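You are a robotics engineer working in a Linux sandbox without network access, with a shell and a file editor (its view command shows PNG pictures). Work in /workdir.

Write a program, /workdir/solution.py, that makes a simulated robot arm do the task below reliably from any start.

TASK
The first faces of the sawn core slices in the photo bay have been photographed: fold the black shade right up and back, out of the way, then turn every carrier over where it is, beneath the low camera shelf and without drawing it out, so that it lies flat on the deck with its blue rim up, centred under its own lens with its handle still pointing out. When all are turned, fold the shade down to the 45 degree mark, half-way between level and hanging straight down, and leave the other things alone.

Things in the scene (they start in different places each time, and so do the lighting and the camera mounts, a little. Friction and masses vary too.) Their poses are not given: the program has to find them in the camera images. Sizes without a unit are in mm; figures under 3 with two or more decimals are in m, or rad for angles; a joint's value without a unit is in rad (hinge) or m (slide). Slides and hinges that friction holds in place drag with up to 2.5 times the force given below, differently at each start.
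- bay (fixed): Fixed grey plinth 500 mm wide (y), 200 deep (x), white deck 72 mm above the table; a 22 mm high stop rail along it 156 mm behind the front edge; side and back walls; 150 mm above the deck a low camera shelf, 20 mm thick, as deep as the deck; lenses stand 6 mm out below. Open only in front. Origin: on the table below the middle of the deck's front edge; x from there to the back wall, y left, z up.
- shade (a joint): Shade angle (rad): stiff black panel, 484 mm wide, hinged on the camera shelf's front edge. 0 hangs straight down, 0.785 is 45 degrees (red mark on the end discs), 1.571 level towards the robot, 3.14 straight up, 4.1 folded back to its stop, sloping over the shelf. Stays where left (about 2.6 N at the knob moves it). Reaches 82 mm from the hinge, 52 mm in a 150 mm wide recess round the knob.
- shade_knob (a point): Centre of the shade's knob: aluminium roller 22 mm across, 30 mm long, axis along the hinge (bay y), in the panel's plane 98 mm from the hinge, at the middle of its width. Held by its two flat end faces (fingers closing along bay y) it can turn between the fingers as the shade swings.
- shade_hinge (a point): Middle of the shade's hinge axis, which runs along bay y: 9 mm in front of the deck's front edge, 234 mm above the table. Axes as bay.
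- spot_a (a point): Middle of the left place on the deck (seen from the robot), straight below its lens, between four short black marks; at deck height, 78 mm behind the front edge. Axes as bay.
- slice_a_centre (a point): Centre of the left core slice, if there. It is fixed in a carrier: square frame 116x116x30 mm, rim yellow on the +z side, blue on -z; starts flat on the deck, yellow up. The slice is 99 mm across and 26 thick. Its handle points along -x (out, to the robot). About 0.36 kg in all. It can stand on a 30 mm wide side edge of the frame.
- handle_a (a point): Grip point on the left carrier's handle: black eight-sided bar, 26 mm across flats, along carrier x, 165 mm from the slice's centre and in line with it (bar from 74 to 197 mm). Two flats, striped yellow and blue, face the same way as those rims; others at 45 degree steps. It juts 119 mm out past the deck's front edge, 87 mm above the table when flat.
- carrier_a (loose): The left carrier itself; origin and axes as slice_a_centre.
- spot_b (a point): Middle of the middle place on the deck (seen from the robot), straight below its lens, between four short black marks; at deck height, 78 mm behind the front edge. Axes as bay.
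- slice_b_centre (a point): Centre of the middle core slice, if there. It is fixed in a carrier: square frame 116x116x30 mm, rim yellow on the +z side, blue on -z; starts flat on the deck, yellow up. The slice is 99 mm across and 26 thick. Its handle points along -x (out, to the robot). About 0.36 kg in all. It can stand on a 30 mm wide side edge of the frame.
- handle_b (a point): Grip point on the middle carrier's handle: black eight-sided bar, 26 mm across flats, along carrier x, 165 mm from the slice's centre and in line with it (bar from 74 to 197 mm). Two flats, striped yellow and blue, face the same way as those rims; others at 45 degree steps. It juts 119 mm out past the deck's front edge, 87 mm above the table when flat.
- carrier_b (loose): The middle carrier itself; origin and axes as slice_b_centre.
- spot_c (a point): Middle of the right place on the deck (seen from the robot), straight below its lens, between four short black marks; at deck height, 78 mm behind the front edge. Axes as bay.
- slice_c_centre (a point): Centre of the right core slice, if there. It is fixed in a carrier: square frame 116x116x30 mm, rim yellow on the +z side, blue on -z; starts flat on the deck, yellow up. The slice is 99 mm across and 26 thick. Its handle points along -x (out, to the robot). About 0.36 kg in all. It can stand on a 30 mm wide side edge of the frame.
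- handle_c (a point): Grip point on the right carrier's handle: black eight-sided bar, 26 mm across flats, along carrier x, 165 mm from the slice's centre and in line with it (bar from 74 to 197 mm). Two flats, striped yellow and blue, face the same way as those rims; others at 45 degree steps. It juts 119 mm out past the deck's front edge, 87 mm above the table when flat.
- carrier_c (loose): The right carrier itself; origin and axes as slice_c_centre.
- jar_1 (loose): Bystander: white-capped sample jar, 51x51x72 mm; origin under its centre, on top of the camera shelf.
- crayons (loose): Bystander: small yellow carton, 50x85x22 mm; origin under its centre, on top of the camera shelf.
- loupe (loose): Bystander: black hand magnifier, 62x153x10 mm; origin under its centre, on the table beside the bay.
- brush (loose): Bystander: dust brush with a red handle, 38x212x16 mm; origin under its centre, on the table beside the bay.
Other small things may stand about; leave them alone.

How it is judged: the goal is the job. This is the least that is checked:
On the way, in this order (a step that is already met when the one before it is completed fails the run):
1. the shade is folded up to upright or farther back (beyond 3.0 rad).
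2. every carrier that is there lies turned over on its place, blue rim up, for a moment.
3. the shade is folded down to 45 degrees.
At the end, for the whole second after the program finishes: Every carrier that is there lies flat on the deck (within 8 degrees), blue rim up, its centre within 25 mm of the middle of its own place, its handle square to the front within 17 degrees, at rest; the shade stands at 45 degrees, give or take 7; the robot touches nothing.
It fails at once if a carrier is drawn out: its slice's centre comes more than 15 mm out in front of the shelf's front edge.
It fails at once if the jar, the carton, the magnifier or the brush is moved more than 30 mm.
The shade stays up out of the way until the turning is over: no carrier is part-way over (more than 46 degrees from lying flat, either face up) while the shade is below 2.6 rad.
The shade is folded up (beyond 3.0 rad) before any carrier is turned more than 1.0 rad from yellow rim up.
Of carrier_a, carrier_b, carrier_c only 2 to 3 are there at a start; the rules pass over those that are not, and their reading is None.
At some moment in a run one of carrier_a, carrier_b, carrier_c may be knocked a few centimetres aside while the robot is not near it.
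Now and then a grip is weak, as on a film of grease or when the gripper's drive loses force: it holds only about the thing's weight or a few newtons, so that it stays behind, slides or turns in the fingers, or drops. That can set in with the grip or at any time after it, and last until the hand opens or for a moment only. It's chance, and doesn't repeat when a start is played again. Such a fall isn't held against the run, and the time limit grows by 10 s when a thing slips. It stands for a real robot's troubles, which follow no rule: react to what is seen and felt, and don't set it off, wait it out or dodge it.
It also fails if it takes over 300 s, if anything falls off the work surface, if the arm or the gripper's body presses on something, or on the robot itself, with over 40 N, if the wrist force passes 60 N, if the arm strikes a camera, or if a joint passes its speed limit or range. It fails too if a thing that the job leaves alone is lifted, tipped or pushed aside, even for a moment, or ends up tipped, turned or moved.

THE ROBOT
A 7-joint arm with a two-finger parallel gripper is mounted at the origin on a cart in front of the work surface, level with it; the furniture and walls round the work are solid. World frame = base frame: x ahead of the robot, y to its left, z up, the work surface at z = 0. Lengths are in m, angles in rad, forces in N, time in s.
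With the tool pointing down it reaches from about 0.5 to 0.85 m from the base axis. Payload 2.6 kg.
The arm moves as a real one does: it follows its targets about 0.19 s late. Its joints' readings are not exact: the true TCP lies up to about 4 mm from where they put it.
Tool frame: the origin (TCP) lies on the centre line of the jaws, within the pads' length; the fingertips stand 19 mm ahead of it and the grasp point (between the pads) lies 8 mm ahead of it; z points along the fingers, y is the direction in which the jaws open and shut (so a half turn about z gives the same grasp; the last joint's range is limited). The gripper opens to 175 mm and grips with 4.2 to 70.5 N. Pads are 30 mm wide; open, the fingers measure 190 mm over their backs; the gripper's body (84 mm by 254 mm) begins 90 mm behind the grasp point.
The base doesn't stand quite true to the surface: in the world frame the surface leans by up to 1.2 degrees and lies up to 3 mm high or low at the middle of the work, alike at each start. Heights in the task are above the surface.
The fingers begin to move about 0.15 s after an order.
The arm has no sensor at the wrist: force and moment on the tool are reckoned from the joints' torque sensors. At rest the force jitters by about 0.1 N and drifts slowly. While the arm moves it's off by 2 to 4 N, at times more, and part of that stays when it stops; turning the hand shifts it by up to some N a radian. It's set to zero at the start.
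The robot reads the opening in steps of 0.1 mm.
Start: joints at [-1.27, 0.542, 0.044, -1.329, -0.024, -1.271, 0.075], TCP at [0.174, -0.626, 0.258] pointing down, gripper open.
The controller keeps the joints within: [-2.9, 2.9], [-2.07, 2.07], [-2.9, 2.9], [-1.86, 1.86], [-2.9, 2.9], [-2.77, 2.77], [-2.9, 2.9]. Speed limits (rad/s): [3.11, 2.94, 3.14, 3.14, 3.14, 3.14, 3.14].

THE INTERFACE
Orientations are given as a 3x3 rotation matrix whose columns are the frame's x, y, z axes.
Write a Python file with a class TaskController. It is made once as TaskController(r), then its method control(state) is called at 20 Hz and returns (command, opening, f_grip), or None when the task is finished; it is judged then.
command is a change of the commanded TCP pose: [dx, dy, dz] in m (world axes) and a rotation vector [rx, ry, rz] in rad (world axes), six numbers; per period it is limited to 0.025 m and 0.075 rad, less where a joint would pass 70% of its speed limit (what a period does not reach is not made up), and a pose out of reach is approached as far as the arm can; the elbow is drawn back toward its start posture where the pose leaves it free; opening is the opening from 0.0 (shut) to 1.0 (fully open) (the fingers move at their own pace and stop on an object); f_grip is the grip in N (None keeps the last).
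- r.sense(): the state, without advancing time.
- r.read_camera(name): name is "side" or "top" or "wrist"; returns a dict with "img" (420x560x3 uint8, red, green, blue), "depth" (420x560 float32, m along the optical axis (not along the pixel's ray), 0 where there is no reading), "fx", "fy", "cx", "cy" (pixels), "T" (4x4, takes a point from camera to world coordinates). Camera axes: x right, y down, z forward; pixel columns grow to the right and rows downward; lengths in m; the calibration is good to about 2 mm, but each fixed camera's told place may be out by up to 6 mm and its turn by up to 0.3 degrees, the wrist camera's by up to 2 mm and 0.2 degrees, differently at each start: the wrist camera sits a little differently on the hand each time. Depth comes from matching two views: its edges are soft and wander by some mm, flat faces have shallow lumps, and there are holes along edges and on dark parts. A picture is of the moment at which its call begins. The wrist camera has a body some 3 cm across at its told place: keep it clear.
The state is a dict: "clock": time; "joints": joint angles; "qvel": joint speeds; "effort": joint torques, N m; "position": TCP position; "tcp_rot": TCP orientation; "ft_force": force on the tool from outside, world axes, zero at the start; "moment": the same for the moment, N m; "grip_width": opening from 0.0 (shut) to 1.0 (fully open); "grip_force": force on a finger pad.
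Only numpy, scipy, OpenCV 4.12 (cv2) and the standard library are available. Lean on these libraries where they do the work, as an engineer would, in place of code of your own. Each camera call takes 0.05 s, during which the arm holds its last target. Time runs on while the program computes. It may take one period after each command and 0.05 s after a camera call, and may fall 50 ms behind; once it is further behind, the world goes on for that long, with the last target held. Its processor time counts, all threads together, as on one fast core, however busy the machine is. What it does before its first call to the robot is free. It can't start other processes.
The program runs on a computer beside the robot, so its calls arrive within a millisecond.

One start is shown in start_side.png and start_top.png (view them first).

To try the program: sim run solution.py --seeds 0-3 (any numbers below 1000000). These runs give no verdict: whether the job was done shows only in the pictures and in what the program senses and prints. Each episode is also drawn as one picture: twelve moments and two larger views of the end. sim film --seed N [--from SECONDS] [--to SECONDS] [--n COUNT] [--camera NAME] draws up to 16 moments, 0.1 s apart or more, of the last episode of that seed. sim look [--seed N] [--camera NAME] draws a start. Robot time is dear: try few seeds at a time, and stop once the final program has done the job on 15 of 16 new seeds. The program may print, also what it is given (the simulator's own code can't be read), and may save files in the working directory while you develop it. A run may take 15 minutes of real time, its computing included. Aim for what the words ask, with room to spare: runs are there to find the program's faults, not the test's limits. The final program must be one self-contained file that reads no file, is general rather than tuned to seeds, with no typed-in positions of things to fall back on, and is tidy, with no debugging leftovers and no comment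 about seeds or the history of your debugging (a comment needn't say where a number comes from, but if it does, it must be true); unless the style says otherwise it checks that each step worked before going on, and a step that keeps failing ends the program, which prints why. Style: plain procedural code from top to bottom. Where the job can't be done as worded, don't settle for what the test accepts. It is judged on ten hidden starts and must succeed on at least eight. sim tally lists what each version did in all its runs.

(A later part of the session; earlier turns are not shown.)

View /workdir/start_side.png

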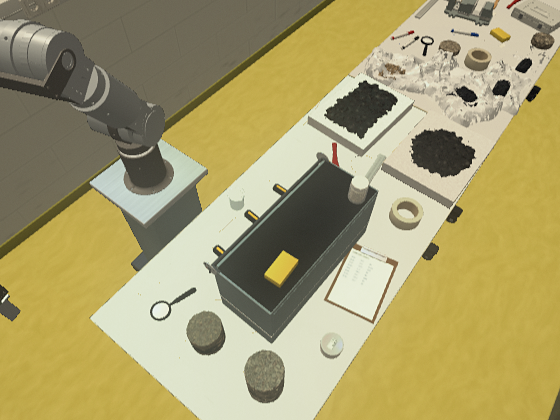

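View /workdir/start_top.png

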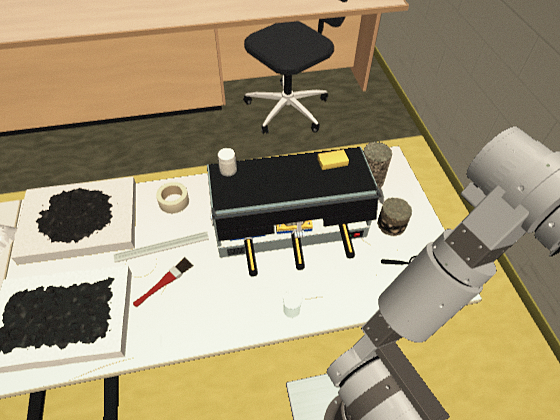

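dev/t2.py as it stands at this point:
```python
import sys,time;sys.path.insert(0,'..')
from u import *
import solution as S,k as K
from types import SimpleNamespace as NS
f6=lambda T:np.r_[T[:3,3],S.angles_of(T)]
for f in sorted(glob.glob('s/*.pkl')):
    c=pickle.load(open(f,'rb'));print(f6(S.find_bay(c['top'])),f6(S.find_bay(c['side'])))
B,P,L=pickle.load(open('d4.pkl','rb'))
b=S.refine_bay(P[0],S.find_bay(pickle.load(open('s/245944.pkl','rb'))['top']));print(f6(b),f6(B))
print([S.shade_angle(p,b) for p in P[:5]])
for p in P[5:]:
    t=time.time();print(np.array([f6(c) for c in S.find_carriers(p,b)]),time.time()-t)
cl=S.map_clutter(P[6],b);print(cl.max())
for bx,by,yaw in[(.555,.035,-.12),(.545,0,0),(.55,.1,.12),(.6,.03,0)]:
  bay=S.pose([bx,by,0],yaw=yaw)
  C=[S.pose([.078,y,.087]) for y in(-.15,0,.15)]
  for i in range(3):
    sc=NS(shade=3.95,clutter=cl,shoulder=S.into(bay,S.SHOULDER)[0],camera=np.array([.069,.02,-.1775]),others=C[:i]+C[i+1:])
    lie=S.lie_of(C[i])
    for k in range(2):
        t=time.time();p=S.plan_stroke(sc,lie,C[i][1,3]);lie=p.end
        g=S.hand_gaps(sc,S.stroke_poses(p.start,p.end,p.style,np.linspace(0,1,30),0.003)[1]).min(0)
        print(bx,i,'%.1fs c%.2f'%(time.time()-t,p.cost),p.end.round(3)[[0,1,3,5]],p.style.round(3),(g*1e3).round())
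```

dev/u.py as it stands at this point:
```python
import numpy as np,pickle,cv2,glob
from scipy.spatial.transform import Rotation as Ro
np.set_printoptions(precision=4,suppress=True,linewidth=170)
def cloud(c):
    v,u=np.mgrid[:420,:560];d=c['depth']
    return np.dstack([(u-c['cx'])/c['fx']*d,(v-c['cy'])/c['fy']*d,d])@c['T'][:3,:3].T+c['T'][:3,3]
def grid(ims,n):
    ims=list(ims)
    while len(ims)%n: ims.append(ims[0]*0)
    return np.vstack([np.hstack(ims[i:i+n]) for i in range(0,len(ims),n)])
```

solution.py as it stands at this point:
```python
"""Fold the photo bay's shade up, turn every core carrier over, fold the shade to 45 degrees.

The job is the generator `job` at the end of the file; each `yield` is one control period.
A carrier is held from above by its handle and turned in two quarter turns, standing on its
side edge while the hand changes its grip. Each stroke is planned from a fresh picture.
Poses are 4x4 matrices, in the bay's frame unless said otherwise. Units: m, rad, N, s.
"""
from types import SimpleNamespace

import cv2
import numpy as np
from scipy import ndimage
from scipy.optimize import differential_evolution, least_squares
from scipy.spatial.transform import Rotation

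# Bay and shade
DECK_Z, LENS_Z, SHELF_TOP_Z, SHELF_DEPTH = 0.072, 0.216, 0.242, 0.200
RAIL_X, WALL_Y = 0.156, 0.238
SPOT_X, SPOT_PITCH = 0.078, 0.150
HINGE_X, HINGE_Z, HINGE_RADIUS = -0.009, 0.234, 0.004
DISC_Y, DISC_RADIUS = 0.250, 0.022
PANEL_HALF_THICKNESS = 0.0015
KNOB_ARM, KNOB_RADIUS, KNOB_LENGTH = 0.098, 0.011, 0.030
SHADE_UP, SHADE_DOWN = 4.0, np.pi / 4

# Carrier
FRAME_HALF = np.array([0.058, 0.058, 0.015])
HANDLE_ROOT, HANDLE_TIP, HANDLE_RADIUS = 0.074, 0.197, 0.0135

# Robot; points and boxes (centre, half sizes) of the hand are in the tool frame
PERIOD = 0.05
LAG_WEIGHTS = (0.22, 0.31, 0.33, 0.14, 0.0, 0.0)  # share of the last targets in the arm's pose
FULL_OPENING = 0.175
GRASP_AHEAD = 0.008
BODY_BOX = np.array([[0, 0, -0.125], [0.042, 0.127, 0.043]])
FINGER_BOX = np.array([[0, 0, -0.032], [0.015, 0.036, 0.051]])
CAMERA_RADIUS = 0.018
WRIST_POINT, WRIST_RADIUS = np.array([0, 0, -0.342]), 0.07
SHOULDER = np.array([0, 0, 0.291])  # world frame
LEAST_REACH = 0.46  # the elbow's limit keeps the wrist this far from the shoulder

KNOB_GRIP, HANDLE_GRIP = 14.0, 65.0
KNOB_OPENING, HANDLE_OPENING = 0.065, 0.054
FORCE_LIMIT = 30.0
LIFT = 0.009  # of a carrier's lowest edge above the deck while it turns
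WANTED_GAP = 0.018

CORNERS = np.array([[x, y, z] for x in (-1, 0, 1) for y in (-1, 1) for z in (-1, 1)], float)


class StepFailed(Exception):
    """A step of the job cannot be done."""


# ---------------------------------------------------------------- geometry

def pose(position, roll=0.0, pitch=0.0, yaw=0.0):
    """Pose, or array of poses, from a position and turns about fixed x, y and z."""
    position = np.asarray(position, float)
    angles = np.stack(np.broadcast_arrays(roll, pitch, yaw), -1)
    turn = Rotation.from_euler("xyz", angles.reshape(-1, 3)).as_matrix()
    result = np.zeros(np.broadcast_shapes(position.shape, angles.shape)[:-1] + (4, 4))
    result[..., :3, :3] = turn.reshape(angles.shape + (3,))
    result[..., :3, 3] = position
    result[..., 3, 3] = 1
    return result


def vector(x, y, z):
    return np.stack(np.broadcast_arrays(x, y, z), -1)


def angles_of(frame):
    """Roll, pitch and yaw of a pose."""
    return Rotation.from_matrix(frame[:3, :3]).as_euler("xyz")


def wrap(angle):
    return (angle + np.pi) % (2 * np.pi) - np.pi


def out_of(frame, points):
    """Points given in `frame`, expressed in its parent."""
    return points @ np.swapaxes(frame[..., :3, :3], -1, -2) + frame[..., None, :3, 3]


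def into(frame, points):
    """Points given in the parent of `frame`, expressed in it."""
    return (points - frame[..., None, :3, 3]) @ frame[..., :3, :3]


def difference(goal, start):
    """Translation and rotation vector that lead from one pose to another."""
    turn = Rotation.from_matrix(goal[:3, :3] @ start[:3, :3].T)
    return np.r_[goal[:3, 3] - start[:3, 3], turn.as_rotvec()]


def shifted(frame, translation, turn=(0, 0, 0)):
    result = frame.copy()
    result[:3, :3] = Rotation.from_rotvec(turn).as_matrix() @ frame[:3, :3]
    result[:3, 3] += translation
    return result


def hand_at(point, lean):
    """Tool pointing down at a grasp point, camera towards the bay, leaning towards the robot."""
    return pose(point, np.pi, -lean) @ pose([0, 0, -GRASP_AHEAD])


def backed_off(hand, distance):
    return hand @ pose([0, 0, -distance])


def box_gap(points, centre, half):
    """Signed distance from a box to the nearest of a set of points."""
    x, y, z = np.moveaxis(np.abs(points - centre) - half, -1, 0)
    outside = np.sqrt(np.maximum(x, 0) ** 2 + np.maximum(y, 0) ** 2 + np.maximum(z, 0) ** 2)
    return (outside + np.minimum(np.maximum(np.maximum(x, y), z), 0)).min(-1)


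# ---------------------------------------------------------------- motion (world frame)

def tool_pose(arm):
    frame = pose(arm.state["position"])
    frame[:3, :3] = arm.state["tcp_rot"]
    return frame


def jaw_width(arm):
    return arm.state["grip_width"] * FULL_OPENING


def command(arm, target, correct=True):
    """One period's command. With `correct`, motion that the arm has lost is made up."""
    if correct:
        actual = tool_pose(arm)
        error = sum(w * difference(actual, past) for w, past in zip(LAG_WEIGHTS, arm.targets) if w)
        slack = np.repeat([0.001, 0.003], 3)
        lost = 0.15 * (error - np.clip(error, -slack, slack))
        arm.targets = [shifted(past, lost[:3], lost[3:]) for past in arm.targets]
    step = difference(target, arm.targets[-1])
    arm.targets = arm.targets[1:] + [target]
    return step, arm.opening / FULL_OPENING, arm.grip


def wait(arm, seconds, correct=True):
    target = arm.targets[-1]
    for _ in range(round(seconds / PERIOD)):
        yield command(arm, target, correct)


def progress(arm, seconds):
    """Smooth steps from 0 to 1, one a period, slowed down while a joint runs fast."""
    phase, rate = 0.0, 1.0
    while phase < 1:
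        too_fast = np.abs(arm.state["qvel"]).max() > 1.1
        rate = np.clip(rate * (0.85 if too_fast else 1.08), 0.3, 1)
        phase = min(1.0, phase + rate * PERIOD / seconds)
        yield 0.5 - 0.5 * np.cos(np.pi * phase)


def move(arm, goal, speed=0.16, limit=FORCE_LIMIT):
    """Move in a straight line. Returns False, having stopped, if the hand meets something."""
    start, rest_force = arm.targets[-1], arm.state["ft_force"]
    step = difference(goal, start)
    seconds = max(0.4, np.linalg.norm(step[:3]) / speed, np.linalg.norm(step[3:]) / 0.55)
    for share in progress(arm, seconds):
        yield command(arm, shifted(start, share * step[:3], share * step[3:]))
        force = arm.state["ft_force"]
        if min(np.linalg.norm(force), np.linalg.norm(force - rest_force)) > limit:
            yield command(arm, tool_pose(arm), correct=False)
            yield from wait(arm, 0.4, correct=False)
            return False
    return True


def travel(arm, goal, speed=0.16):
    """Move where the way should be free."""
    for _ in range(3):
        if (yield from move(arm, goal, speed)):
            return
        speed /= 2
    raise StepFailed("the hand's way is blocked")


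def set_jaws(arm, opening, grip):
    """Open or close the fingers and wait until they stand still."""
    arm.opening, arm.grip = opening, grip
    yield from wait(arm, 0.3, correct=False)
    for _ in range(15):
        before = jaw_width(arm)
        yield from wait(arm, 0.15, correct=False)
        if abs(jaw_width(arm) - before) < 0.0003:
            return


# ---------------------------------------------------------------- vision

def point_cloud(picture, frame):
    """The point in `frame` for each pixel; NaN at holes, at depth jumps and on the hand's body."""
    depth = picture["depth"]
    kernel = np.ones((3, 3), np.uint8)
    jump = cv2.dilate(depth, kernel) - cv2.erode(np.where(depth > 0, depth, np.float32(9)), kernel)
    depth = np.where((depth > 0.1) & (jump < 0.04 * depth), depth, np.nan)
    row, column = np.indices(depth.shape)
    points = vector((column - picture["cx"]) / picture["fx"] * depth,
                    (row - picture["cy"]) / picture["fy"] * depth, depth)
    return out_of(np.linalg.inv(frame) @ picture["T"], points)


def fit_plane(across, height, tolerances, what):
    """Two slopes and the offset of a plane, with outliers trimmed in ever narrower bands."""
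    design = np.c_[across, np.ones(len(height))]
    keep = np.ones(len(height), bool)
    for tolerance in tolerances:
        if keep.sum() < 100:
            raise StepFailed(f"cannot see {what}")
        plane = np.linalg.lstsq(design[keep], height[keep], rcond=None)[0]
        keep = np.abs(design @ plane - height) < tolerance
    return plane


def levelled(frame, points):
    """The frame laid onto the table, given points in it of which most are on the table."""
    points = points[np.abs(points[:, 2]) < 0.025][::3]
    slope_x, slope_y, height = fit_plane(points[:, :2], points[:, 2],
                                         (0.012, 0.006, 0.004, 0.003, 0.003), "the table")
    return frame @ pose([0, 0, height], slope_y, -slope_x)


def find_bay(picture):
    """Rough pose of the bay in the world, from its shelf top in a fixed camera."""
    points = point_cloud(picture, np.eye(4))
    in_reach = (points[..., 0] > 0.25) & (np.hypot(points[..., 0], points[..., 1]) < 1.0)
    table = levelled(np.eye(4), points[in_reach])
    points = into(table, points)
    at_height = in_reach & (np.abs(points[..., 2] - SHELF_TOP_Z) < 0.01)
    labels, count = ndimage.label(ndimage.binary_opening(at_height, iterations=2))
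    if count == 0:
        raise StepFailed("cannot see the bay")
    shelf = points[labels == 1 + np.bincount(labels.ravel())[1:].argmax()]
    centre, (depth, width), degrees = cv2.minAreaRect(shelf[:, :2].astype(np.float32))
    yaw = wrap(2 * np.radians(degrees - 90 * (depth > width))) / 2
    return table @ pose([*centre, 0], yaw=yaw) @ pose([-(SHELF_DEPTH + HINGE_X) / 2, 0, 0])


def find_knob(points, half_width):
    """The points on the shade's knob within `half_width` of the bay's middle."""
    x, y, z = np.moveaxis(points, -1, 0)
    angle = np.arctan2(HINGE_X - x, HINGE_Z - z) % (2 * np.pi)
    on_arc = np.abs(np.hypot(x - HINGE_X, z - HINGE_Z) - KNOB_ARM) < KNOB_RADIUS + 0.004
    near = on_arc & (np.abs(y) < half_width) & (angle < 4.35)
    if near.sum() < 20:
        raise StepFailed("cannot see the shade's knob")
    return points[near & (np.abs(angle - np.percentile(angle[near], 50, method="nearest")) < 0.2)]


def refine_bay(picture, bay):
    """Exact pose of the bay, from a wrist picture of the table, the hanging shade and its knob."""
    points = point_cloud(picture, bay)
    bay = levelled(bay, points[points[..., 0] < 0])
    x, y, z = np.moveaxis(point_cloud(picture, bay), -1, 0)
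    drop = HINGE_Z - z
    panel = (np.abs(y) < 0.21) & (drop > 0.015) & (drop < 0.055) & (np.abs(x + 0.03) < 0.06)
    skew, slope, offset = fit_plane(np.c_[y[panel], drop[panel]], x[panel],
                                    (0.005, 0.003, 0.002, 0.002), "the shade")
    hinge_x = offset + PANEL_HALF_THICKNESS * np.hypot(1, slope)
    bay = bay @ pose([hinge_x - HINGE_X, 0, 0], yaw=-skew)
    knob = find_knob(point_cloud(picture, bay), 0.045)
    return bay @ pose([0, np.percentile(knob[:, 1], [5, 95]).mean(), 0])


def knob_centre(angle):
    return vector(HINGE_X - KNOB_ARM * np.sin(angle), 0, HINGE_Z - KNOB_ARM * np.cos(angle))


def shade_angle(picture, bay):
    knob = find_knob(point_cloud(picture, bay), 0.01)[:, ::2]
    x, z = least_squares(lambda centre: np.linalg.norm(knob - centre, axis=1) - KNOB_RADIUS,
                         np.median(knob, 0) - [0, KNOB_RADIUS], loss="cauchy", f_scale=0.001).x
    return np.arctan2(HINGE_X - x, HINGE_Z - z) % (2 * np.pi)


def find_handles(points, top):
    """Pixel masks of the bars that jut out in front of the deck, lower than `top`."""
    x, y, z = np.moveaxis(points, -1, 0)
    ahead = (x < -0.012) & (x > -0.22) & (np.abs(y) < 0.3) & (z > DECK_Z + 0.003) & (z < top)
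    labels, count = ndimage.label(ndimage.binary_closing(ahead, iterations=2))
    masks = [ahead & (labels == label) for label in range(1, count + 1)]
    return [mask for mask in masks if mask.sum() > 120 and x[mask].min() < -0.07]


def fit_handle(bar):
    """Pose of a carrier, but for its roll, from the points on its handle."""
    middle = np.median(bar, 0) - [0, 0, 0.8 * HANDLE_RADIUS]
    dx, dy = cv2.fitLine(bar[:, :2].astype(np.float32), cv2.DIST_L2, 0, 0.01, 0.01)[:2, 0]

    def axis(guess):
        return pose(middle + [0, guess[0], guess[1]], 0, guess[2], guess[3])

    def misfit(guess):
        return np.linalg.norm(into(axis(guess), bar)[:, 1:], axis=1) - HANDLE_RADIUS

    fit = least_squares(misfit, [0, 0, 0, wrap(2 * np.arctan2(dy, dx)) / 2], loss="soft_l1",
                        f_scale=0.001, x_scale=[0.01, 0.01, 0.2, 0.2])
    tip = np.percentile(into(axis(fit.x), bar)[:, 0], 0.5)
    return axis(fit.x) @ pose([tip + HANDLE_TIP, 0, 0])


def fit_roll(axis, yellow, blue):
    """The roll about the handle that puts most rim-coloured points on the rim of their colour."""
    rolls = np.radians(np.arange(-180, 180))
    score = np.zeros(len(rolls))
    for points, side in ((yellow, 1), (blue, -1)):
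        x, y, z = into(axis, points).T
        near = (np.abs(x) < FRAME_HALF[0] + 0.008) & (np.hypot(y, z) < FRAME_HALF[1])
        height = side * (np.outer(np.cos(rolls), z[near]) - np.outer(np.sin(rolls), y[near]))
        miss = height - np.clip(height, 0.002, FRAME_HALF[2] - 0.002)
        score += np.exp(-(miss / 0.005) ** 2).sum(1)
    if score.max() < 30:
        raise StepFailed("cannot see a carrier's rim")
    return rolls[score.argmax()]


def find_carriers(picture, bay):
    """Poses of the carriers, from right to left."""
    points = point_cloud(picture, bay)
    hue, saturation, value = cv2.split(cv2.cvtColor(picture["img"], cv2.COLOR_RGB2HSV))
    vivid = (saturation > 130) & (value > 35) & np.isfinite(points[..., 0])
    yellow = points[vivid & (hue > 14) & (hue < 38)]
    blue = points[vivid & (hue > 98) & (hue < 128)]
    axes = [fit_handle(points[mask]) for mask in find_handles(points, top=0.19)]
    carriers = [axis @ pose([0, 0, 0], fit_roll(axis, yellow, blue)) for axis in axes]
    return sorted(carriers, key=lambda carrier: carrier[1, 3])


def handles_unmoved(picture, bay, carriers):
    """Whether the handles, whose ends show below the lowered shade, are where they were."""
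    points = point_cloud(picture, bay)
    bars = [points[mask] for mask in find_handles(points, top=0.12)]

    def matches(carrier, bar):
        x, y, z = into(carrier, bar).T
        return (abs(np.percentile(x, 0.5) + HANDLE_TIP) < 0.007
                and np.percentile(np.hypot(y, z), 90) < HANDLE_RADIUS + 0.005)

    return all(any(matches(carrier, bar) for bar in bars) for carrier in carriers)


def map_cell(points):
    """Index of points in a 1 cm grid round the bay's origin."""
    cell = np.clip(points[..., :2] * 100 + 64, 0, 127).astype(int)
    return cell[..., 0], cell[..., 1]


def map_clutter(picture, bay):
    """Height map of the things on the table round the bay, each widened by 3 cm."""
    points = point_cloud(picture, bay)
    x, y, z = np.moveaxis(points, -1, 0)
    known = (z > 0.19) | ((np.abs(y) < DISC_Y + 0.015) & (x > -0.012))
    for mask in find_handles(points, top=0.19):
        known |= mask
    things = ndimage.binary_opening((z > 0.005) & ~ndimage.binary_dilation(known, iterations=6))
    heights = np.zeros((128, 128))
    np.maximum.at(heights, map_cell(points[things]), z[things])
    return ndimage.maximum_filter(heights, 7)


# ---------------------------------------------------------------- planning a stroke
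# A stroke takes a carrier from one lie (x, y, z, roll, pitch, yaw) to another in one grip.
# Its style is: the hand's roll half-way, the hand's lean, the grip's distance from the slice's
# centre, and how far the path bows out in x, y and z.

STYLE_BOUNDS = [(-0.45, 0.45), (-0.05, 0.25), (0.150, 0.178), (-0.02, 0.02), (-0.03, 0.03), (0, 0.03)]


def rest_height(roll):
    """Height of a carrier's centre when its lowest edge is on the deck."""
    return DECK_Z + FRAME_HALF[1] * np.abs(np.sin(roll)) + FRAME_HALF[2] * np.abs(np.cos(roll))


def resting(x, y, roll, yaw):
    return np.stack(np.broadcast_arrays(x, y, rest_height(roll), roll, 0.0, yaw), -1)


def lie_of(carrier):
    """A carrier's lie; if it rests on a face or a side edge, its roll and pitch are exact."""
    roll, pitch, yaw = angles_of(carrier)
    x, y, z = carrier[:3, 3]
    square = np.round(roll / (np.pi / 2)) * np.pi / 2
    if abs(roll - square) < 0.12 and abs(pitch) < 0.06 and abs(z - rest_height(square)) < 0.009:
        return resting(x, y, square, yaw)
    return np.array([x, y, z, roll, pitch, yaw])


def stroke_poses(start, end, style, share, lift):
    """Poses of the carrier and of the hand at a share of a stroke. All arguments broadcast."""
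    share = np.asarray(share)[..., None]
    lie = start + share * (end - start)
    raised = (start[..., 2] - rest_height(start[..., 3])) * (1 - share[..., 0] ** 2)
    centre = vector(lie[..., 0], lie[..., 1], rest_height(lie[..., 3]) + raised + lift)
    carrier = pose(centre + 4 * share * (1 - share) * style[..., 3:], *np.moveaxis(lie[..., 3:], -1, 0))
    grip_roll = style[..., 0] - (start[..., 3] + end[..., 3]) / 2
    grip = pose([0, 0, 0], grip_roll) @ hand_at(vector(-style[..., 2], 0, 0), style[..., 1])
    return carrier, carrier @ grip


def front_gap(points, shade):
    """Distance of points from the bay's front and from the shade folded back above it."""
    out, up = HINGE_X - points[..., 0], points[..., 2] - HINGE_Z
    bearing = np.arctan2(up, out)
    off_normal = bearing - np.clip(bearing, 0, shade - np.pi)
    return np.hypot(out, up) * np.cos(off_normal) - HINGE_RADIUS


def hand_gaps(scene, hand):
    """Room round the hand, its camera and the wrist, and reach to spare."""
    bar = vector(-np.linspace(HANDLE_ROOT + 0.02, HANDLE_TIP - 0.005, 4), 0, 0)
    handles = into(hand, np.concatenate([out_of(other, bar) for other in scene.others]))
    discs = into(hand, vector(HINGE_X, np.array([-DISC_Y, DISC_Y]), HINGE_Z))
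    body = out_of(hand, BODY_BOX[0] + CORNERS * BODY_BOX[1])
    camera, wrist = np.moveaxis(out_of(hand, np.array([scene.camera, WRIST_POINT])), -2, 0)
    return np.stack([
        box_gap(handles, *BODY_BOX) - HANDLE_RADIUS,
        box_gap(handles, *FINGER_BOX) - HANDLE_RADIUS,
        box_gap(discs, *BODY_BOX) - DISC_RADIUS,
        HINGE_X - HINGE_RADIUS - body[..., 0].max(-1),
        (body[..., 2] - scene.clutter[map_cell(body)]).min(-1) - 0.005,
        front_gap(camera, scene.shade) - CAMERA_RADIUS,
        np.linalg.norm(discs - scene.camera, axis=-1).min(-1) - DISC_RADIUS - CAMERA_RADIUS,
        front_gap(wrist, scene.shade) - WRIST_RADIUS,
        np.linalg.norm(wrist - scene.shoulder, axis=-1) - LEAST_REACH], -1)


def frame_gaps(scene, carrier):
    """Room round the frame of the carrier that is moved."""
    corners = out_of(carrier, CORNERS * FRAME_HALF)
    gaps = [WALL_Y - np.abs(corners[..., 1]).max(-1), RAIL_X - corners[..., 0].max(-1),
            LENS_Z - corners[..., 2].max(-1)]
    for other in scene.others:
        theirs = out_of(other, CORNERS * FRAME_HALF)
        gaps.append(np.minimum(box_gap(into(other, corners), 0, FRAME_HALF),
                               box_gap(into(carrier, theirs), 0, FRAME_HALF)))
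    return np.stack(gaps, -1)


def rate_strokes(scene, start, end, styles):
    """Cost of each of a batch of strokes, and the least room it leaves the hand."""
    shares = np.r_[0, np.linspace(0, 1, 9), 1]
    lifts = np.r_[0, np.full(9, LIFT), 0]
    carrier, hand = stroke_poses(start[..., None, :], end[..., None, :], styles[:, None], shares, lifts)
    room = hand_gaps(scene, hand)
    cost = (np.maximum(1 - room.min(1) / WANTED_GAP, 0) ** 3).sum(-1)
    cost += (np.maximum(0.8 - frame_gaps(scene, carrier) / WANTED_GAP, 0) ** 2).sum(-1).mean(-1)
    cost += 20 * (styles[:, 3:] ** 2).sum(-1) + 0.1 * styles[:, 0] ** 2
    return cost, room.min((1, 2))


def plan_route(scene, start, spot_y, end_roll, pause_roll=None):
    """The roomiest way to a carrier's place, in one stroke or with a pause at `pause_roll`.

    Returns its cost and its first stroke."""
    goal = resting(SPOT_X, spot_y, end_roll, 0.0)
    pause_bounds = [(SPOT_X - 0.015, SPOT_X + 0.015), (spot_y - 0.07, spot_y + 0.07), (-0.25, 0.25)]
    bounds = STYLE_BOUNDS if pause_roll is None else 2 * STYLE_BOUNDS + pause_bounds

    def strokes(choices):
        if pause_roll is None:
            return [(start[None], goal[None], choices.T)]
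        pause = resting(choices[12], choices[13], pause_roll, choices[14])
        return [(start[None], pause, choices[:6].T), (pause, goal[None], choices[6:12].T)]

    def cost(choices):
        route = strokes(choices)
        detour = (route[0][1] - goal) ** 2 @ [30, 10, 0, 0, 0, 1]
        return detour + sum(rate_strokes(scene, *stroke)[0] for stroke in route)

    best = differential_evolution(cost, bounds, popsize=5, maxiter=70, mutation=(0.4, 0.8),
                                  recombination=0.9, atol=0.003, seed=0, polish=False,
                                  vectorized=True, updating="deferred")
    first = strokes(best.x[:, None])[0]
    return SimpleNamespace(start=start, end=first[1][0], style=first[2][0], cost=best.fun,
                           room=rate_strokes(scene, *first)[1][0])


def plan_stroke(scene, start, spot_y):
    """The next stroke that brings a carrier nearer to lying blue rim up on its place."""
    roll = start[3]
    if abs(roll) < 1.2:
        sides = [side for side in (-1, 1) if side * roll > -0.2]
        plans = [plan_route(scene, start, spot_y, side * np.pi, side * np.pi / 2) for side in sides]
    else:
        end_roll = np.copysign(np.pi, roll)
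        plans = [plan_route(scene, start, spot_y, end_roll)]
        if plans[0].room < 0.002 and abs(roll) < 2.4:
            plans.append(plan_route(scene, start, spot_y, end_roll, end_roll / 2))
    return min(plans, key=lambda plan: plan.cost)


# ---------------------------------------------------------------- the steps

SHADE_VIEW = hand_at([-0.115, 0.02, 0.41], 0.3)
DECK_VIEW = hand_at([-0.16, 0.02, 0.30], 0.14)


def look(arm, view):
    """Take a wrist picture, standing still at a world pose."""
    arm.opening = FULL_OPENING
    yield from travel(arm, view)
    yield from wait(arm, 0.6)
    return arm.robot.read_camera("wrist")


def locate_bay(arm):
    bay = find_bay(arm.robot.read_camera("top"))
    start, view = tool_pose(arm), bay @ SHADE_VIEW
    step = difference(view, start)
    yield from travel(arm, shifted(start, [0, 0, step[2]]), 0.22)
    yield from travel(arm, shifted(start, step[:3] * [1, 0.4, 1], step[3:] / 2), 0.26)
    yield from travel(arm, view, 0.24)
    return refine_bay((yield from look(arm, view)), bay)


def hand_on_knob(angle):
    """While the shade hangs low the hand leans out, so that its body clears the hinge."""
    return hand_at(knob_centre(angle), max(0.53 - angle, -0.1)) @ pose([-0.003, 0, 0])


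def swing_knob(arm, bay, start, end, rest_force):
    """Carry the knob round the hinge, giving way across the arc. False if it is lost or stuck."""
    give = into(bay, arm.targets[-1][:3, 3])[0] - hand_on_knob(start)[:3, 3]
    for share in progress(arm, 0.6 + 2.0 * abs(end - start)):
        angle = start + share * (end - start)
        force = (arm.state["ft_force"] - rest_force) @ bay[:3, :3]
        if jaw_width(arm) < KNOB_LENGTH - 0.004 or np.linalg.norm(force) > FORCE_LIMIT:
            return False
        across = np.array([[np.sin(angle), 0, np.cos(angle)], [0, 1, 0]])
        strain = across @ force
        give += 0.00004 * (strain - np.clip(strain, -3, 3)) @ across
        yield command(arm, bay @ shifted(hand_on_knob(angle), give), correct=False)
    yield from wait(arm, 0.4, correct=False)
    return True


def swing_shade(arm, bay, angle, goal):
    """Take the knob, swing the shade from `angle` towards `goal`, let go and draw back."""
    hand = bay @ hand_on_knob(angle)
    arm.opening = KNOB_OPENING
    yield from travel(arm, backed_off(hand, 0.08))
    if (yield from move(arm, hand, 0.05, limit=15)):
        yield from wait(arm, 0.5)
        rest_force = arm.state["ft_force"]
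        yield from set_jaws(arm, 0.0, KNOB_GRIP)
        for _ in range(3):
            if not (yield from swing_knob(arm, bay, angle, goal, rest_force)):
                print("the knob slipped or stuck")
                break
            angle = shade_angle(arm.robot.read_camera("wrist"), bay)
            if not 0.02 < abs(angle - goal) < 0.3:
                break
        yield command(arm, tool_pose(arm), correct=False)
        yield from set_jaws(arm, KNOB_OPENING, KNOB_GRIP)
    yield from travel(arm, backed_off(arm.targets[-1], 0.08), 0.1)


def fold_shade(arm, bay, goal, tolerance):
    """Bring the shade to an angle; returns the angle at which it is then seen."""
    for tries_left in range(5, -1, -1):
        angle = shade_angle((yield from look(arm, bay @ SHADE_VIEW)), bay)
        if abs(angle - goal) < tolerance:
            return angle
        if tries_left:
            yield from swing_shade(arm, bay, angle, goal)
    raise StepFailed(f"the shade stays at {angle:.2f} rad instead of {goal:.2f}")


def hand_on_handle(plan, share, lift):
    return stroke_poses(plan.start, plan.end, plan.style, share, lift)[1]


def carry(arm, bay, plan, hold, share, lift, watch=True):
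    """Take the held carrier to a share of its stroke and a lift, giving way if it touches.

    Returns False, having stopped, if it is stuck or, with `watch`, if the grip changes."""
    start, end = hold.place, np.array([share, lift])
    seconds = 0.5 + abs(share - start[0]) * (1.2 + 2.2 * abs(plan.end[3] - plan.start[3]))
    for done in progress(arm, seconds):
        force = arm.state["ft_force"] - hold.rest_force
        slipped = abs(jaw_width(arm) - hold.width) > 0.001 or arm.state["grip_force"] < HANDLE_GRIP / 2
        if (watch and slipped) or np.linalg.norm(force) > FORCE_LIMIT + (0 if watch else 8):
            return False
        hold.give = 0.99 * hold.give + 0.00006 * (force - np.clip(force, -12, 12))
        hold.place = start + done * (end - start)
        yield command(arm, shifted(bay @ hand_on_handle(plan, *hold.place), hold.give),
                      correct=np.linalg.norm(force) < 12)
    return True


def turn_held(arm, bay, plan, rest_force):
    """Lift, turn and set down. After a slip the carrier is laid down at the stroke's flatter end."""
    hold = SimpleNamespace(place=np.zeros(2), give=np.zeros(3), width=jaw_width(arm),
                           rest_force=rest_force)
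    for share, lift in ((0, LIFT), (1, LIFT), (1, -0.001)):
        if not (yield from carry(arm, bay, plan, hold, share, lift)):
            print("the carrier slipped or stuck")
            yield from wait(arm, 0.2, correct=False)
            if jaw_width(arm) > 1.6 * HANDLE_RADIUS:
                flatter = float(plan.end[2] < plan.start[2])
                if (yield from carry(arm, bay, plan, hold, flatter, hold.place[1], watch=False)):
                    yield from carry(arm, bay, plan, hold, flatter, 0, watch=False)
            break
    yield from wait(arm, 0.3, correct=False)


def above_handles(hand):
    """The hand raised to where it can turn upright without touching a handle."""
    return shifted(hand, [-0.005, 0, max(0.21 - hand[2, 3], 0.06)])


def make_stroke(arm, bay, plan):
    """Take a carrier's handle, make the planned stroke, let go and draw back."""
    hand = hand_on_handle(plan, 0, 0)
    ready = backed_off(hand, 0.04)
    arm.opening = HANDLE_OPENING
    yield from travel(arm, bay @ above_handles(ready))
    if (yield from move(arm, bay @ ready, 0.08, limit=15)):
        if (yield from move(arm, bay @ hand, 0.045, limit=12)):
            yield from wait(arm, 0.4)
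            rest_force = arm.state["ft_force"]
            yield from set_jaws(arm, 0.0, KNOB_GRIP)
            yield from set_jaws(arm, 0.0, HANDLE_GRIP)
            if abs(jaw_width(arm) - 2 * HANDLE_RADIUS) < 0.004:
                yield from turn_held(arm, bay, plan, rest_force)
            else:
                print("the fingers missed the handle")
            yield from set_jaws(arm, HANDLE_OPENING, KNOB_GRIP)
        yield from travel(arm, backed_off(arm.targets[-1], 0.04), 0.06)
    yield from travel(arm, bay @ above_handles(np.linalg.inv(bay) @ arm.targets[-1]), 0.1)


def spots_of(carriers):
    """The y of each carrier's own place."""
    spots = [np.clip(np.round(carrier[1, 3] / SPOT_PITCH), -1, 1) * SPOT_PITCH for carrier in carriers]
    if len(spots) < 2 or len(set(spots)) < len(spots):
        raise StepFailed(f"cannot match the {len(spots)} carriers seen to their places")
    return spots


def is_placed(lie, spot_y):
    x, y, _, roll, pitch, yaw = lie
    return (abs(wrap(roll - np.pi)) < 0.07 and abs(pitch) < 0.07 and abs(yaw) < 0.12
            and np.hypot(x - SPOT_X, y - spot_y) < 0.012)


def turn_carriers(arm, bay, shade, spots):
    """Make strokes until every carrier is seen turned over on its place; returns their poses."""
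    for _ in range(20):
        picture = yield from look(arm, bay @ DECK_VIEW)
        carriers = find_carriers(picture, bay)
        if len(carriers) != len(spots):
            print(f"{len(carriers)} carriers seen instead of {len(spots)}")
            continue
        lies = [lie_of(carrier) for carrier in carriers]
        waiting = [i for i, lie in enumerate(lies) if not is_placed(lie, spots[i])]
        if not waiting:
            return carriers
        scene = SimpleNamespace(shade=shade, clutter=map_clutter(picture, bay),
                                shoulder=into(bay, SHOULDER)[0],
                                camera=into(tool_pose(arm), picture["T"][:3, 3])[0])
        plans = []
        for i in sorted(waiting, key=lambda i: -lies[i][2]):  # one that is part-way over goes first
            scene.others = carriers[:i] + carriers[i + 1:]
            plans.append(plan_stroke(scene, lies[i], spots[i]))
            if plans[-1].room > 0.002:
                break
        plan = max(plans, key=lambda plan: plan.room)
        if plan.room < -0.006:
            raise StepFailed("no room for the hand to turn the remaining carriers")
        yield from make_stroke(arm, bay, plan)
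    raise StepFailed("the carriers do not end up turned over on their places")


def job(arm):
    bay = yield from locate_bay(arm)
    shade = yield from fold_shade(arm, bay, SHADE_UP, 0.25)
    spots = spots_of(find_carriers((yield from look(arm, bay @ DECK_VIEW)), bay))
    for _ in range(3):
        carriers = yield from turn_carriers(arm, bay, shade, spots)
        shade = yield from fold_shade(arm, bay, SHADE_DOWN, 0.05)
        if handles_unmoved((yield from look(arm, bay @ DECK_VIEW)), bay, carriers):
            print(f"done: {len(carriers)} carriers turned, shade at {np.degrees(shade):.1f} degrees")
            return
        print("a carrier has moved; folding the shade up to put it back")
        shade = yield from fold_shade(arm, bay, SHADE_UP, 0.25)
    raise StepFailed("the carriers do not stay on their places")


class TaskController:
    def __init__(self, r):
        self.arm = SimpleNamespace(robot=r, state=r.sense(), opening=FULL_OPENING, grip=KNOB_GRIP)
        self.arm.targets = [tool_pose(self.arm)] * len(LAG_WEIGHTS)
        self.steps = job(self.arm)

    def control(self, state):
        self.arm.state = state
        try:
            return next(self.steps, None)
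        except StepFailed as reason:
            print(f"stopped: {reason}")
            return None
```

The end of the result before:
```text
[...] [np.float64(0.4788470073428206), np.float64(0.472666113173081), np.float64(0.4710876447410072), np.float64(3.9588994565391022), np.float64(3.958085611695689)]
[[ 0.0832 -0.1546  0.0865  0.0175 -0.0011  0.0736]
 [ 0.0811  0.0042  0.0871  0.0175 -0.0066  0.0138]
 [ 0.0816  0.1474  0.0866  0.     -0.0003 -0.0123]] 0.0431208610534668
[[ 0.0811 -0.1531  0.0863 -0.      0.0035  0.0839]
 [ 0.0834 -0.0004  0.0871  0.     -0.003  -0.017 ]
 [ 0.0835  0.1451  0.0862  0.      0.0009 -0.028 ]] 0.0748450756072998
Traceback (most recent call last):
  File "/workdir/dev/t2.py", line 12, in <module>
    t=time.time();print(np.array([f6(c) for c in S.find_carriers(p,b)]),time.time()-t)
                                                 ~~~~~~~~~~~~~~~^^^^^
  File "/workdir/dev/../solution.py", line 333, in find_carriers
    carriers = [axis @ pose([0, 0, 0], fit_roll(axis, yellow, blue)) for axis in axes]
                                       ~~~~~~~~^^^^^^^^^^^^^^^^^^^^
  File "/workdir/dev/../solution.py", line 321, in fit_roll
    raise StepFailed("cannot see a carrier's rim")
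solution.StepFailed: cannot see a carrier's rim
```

```bash
cd /workdir; python3 - <<'E'
s=open('solution.py').read()
a=s.index('def fit_roll');b=s.index('def find_carriers')
s=s[:a]+'''def fit_frame(axis, yellow, blue):
    """Pose of a carrier: its handle's axis, rolled and swung a little so that the most
    rim-coloured points lie on the rim of their colour."""
    points = into(axis, np.r_[yellow, blue])
    near = ((np.abs(points[:, 0] + FRAME_HALF[0] - 0.005) < 0.013)
            & (np.hypot(points[:, 1], points[:, 2]) < FRAME_HALF[1] + 0.008))
    side = np.repeat([1, -1], [len(yellow), len(blue)])[near]
    _, y, z = points[near].T

    def score(roll, shift):
        along = np.cos(roll) * (y - shift) + np.sin(roll) * z
        height = side * (np.cos(roll) * z - np.sin(roll) * (y - shift))
        miss = np.hypot(height - np.clip(height, 0.002, FRAME_HALF[2] - 0.002),
                        np.maximum(np.abs(along) - FRAME_HALF[1] + 0.004, 0))
        return np.exp(-(miss / 0.005) ** 2).sum(-1)

    rolls, shifts, shift = np.radians(np.arange(-180, 180)), np.linspace(-0.006, 0.006, 25), 0.0
    for _ in range(2):
        roll = rolls[score(rolls[:, None], shift).argmax()]
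        shift = shifts[score(roll, shifts[:, None]).argmax()]
    if score(roll, shift) < 30:
        return None
    lever = (HANDLE_ROOT + HANDLE_TIP) / 2
    swing = shift / (lever - FRAME_HALF[0])
    return axis @ pose([0, swing * lever, 0], roll, 0, swing)


'''+s[b:]
s=s.replace('''    axes = [fit_handle(points[mask]) for mask in find_handles(points, top=0.19)]
    carriers = [axis @ pose([0, 0, 0], fit_roll(axis, yellow, blue)) for axis in axes]
    return sorted(carriers, key''','''    fits = [fit_frame(fit_handle(points[mask]), yellow, blue) for mask in find_handles(points, top=0.19)]
    return sorted((fit for fit in fits if fit is not None), key''')
open('solution.py','w').write(s)
E
cd dev; OMP_NUM_THREADS=1 python3 t2.py | tail -n +13
```

```text
[ 0.5578  0.0373  0.0021  0.0185 -0.0108 -0.1252] [ 0.5576  0.0375  0.002   0.0181 -0.0106 -0.1234]
[np.float64(0.4788470073428206), np.float64(0.472666113173081), np.float64(0.4710876447410072), np.float64(3.9588994565391022), np.float64(3.958085611695689)]
[[ 0.083  -0.1529  0.0865 -0.     -0.0011  0.0865]
 [ 0.0812 -0.0019  0.0871  0.0178 -0.0066 -0.0313]
 [ 0.0815  0.1412  0.0866  0.     -0.0003 -0.0574]] 0.10643196105957031
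[[ 0.0811 -0.1531  0.0863 -0.      0.0035  0.0839]
 [ 0.0834 -0.0004  0.0871  0.     -0.003  -0.017 ]
 [ 0.0833  0.139   0.0862 -0.      0.0009 -0.0732]] 0.15758967399597168
[[ 0.0834 -0.1488  0.0863  0.      0.0007  0.1119]
 [ 0.0835  0.0009  0.0859  0.      0.0004 -0.0104]
 [ 0.0831  0.1377  0.0858 -0.0175  0.0003 -0.0835]] 0.4546229839324951
[[ 0.08    0.0082  0.0862  0.0001  0.0023  0.035 ]
 [ 0.0817  0.146   0.0865  0.     -0.0016 -0.0284]] 0.17235279083251953
0.10399128444007538
0.555 0 0.8s c0.08 [ 0.077 -0.161 -1.571 -0.11 ] [ 0.121  0.073  0.178  0.006 -0.011  0.007] [27. 89. 34. 34. 28. 13. 11. 62. 12.]
0.555 0 0.0s c0.03 [ 0.078 -0.15  -3.142  0.   ] [ 0.436 -0.018  0.177 -0.004  0.002  0.004] [30. 92. 26. 41. 27. 13. 14. 48. 17.]
0.555 1 1.8s c1.08 [ 0.063 -0.07   1.571  0.048] [0.333 0.059 0.178 0.012 0.03  0.016] [15. 23. 36. 42. 52. 13.  2. 49. 10.]
0.555 1 0.1s c0.71 [0.078 0.    3.142 0.   ] [-0.45  -0.015  0.178  0.008 -0.008  0.002] [  0.  58.  66.  39.  13.   8. 124.  43.  10.]
0.555 2 0.9s c0.11 [ 0.07   0.165 -1.571  0.235] [-0.45   0.03   0.178 -0.001  0.001  0.   ] [ 32.  93.  32.  43.  37.  16.  30. 106.  15.]
0.555 2 0.0s c0.01 [ 0.078  0.15  -3.142  0.   ] [-0.152  0.095  0.178 -0.006  0.002  0.003] [38. 75. 42. 17. 18. 17. 12. 65. 14.]
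0.545 0 0.8s c0.10 [ 0.081 -0.154  1.571 -0.167] [ 0.45  -0.029  0.177 -0.003 -0.009  0.003] [32. 93. 25. 36. 25. 13. 12. 56. 15.]
0.545 0 0.0s c0.02 [ 0.078 -0.15   3.142  0.   ] [ 0.165  0.075  0.178  0.    -0.005  0.002] [41. 77. 39. 19. 22. 14. 11. 57. 13.]
0.545 1 0.8s c0.87 [ 0.063 -0.067  1.571  0.007] [ 0.366  0.009  0.178 -0.     0.025  0.01 ] [20. 26. 45. 46. 49. 14.  8. 41. 13.]
0.545 1 0.0s c0.71 [0.078 0.    3.142 0.   ] [-0.276  0.048  0.178  0.013 -0.007  0.003] [  6.  69.  60.  42.  37.  11. 104.  69.  10.]
0.545 2 1.1s c0.54 [ 0.074  0.155 -1.571  0.209] [-0.45  -0.016  0.178 -0.005 -0.004  0.004] [32. 88. 28. 40. 38.  8. 17. 81. 10.]
0.545 2 0.1s c0.05 [ 0.078  0.15  -3.142  0.   ] [-0.153  0.09   0.178  0.004  0.012  0.01 ] [42. 71. 41. 18. 18. 17.  9. 63. 11.]
0.55 0 0.9s c0.05 [ 0.08  -0.16  -1.571 -0.139] [ 0.129  0.107  0.174  0.002 -0.001  0.004] [29. 85. 39. 26. 27. 17. 12. 68. 14.]
0.55 0 0.1s c0.02 [ 0.078 -0.15  -3.142  0.   ] [ 0.427  0.004  0.174 -0.001 -0.     0.002] [29. 92. 25. 36. 28. 13. 13. 59. 17.]
0.55 1 1.4s c0.73 [ 0.063 -0.065  1.571  0.05 ] [ 0.361  0.052  0.178 -0.001  0.029  0.011] [19. 24. 46. 49. 48. 15.  5. 42. 12.]
0.55 1 0.1s c0.66 [0.078 0.    3.142 0.   ] [-0.45   0.028  0.178  0.013  0.01   0.001] [ -5.  62.  70.  39.  13.  16. 119.  59.  14.]
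0.55 2 1.2s c0.11 [0.077 0.16  1.571 0.162] [-0.129  0.096  0.178 -0.002  0.003  0.005] [32. 81. 42. 28. 22. 18. 10. 68. 14.]
0.55 2 0.1s c0.07 [0.078 0.15  3.142 0.   ] [-0.45   0.02   0.178 -0.012 -0.009  0.001] [32. 88. 31. 47. 37. 15. 24. 77. 14.]
0.6 0 0.8s c0.02 [ 0.075 -0.152  1.571 -0.04 ] [0.376 0.1   0.17  0.001 0.001 0.002] [20. 89. 30. 45. 36. 19. 23. 65. 28.]
0.6 0 0.0s c0.00 [ 0.078 -0.15   3.142  0.   ] [0.094 0.141 0.175 0.003 0.003 0.001] [20. 91. 39. 51. 34. 24. 15. 84. 24.]
0.6 1 1.3s c0.31 [ 0.064 -0.065 -1.571  0.121] [-0.429  0.047  0.178 -0.003 -0.001  0.002] [  5.  50.  70.  49.  15.  18. 130.  87.  45.]
0.6 1 0.1s c0.11 [ 0.078  0.    -3.142  0.   ] [ 0.358  0.16   0.177 -0.005  0.03   0.008] [17. 19. 50. 55. 47. 20.  8. 53. 12.]
0.6 2 0.7s c0.02 [0.076 0.146 1.571 0.034] [-0.101  0.132  0.175 -0.     0.006  0.   ] [23. 88. 40. 51. 26. 22. 11. 80. 18.]
0.6 2 0.0s c0.01 [0.078 0.15  3.142 0.   ] [-0.382  0.102  0.172 -0.001  0.     0.002] [21. 90. 33. 49. 43. 21. 23. 65. 27.]
```

```bash
cd /workdir; python3 - <<'E'
s=open('solution.py').read()
a=s.index('def fit_frame');b=s.index('def find_carriers')
s=s[:a]+'''def fit_frame(axis, yellow, blue):
    """Pose of a carrier: its handle's axis, rolled so that the most rim-coloured points lie on
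    the rim of their colour. None if no rim is seen."""
    rolls = np.radians(np.arange(-180, 180))
    score = np.zeros(len(rolls))
    for points, side in ((yellow, 1), (blue, -1)):
        x, y, z = into(axis, points).T
        near = (np.abs(x) < FRAME_HALF[0] + 0.008) & (np.hypot(y, z) < FRAME_HALF[1])
        height = side * (np.outer(np.cos(rolls), z[near]) - np.outer(np.sin(rolls), y[near]))
        miss = height - np.clip(height, 0.002, FRAME_HALF[2] - 0.002)
        score += np.exp(-(miss / 0.005) ** 2).sum(1)
    return axis @ pose([0, 0, 0], rolls[score.argmax()]) if score.max() > 30 else None


'''+s[b:]
open('solution.py','w').write(s)
E
cd dev; cat > t3.py <<'E'
import sys,time;sys.path.insert(0,'..')
from u import *
import solution as S,k as K
from multiprocessing import Pool
def best(T):
    r=K.need(T[:3,3],T[:3,:3],1);ks=[k for k in r if -1.45<k<=0 and np.isfinite(r[k][3])];return max(r[k][3] for k in ks)
g=np.random.default_rng(0);Ts=[]
for i in range(400):
    T=np.eye(4);T[:3,:3]=K.tool(g.uniform(-70,70),g.uniform(-12,3),1,g.uniform(-15,15));T[:3,3]=[g.uniform(.43,.52),g.uniform(-.16,.26),g.uniform(.08,.16)];Ts.append(T)
q=np.array(Pool(4).map(best,Ts));Ts=np.array(Ts);W=Ts[:,:3,3]-.342*Ts[:,:3,2]-[0,0,.291];d=np.linalg.norm(W,axis=1)
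m=abs(q+1.84)<.1;k=np.polyfit(q[m]+1.858,d[m],1);print(k,m.sum());lim=d-.37*(q+1.858)
ro=np.degrees(np.arctan2(-Ts[:,1,2],-Ts[:,2,2]))
for a in range(-70,70,20): s=m&(ro>a)&(ro<a+20);print(a,lim[s].min().round(3),lim[s].max().round(3))
for bx,by,yaw in[(.545,0,-.12),(.545,0,0),(.545,.0,.12),(.545,.1,.12)]:
    b=S.pose([bx,by,0],.018,-.011,yaw)
    print([round(best(b@T),2) for T in(S.SHADE_VIEW,S.DECK_VIEW,S.hand_at([-.17,.02,.29],.05),S.hand_at([-.18,.02,.27],.0),S.hand_on_knob(.25),S.backed_off(S.hand_on_knob(.25),.08),S.hand_on_knob(.35),S.hand_at([-.11,0,.2],.08))])
E
OMP_NUM_THREADS=1 python3 t3.py
```

```text
[0.3919 0.4554] 150
-70 0.449 0.454
-50 0.449 0.453
-30 0.449 0.453
-10 0.45 0.459
10 0.453 0.464
30 0.457 0.47
50 0.463 0.477
[np.float64(-1.76), np.float64(-1.85), np.float64(-1.81), np.float64(-1.82), np.float64(-1.88), np.float64(-1.85), np.float64(-1.81), np.float64(-1.82)]
[np.float64(-1.76), np.float64(-1.85), np.float64(-1.82), np.float64(-1.83), np.float64(-1.87), np.float64(-1.85), np.float64(-1.81), np.float64(-1.82)]
[np.float64(-1.75), np.float64(-1.85), np.float64(-1.81), np.float64(-1.83), np.float64(-1.87), np.float64(-1.84), np.float64(-1.8), np.float64(-1.81)]
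[np.float64(-1.74), np.float64(-1.83), np.float64(-1.79), np.float64(-1.81), np.float64(-1.85), np.float64(-1.83), np.float64(-1.79), np.float64(-1.8)]
```

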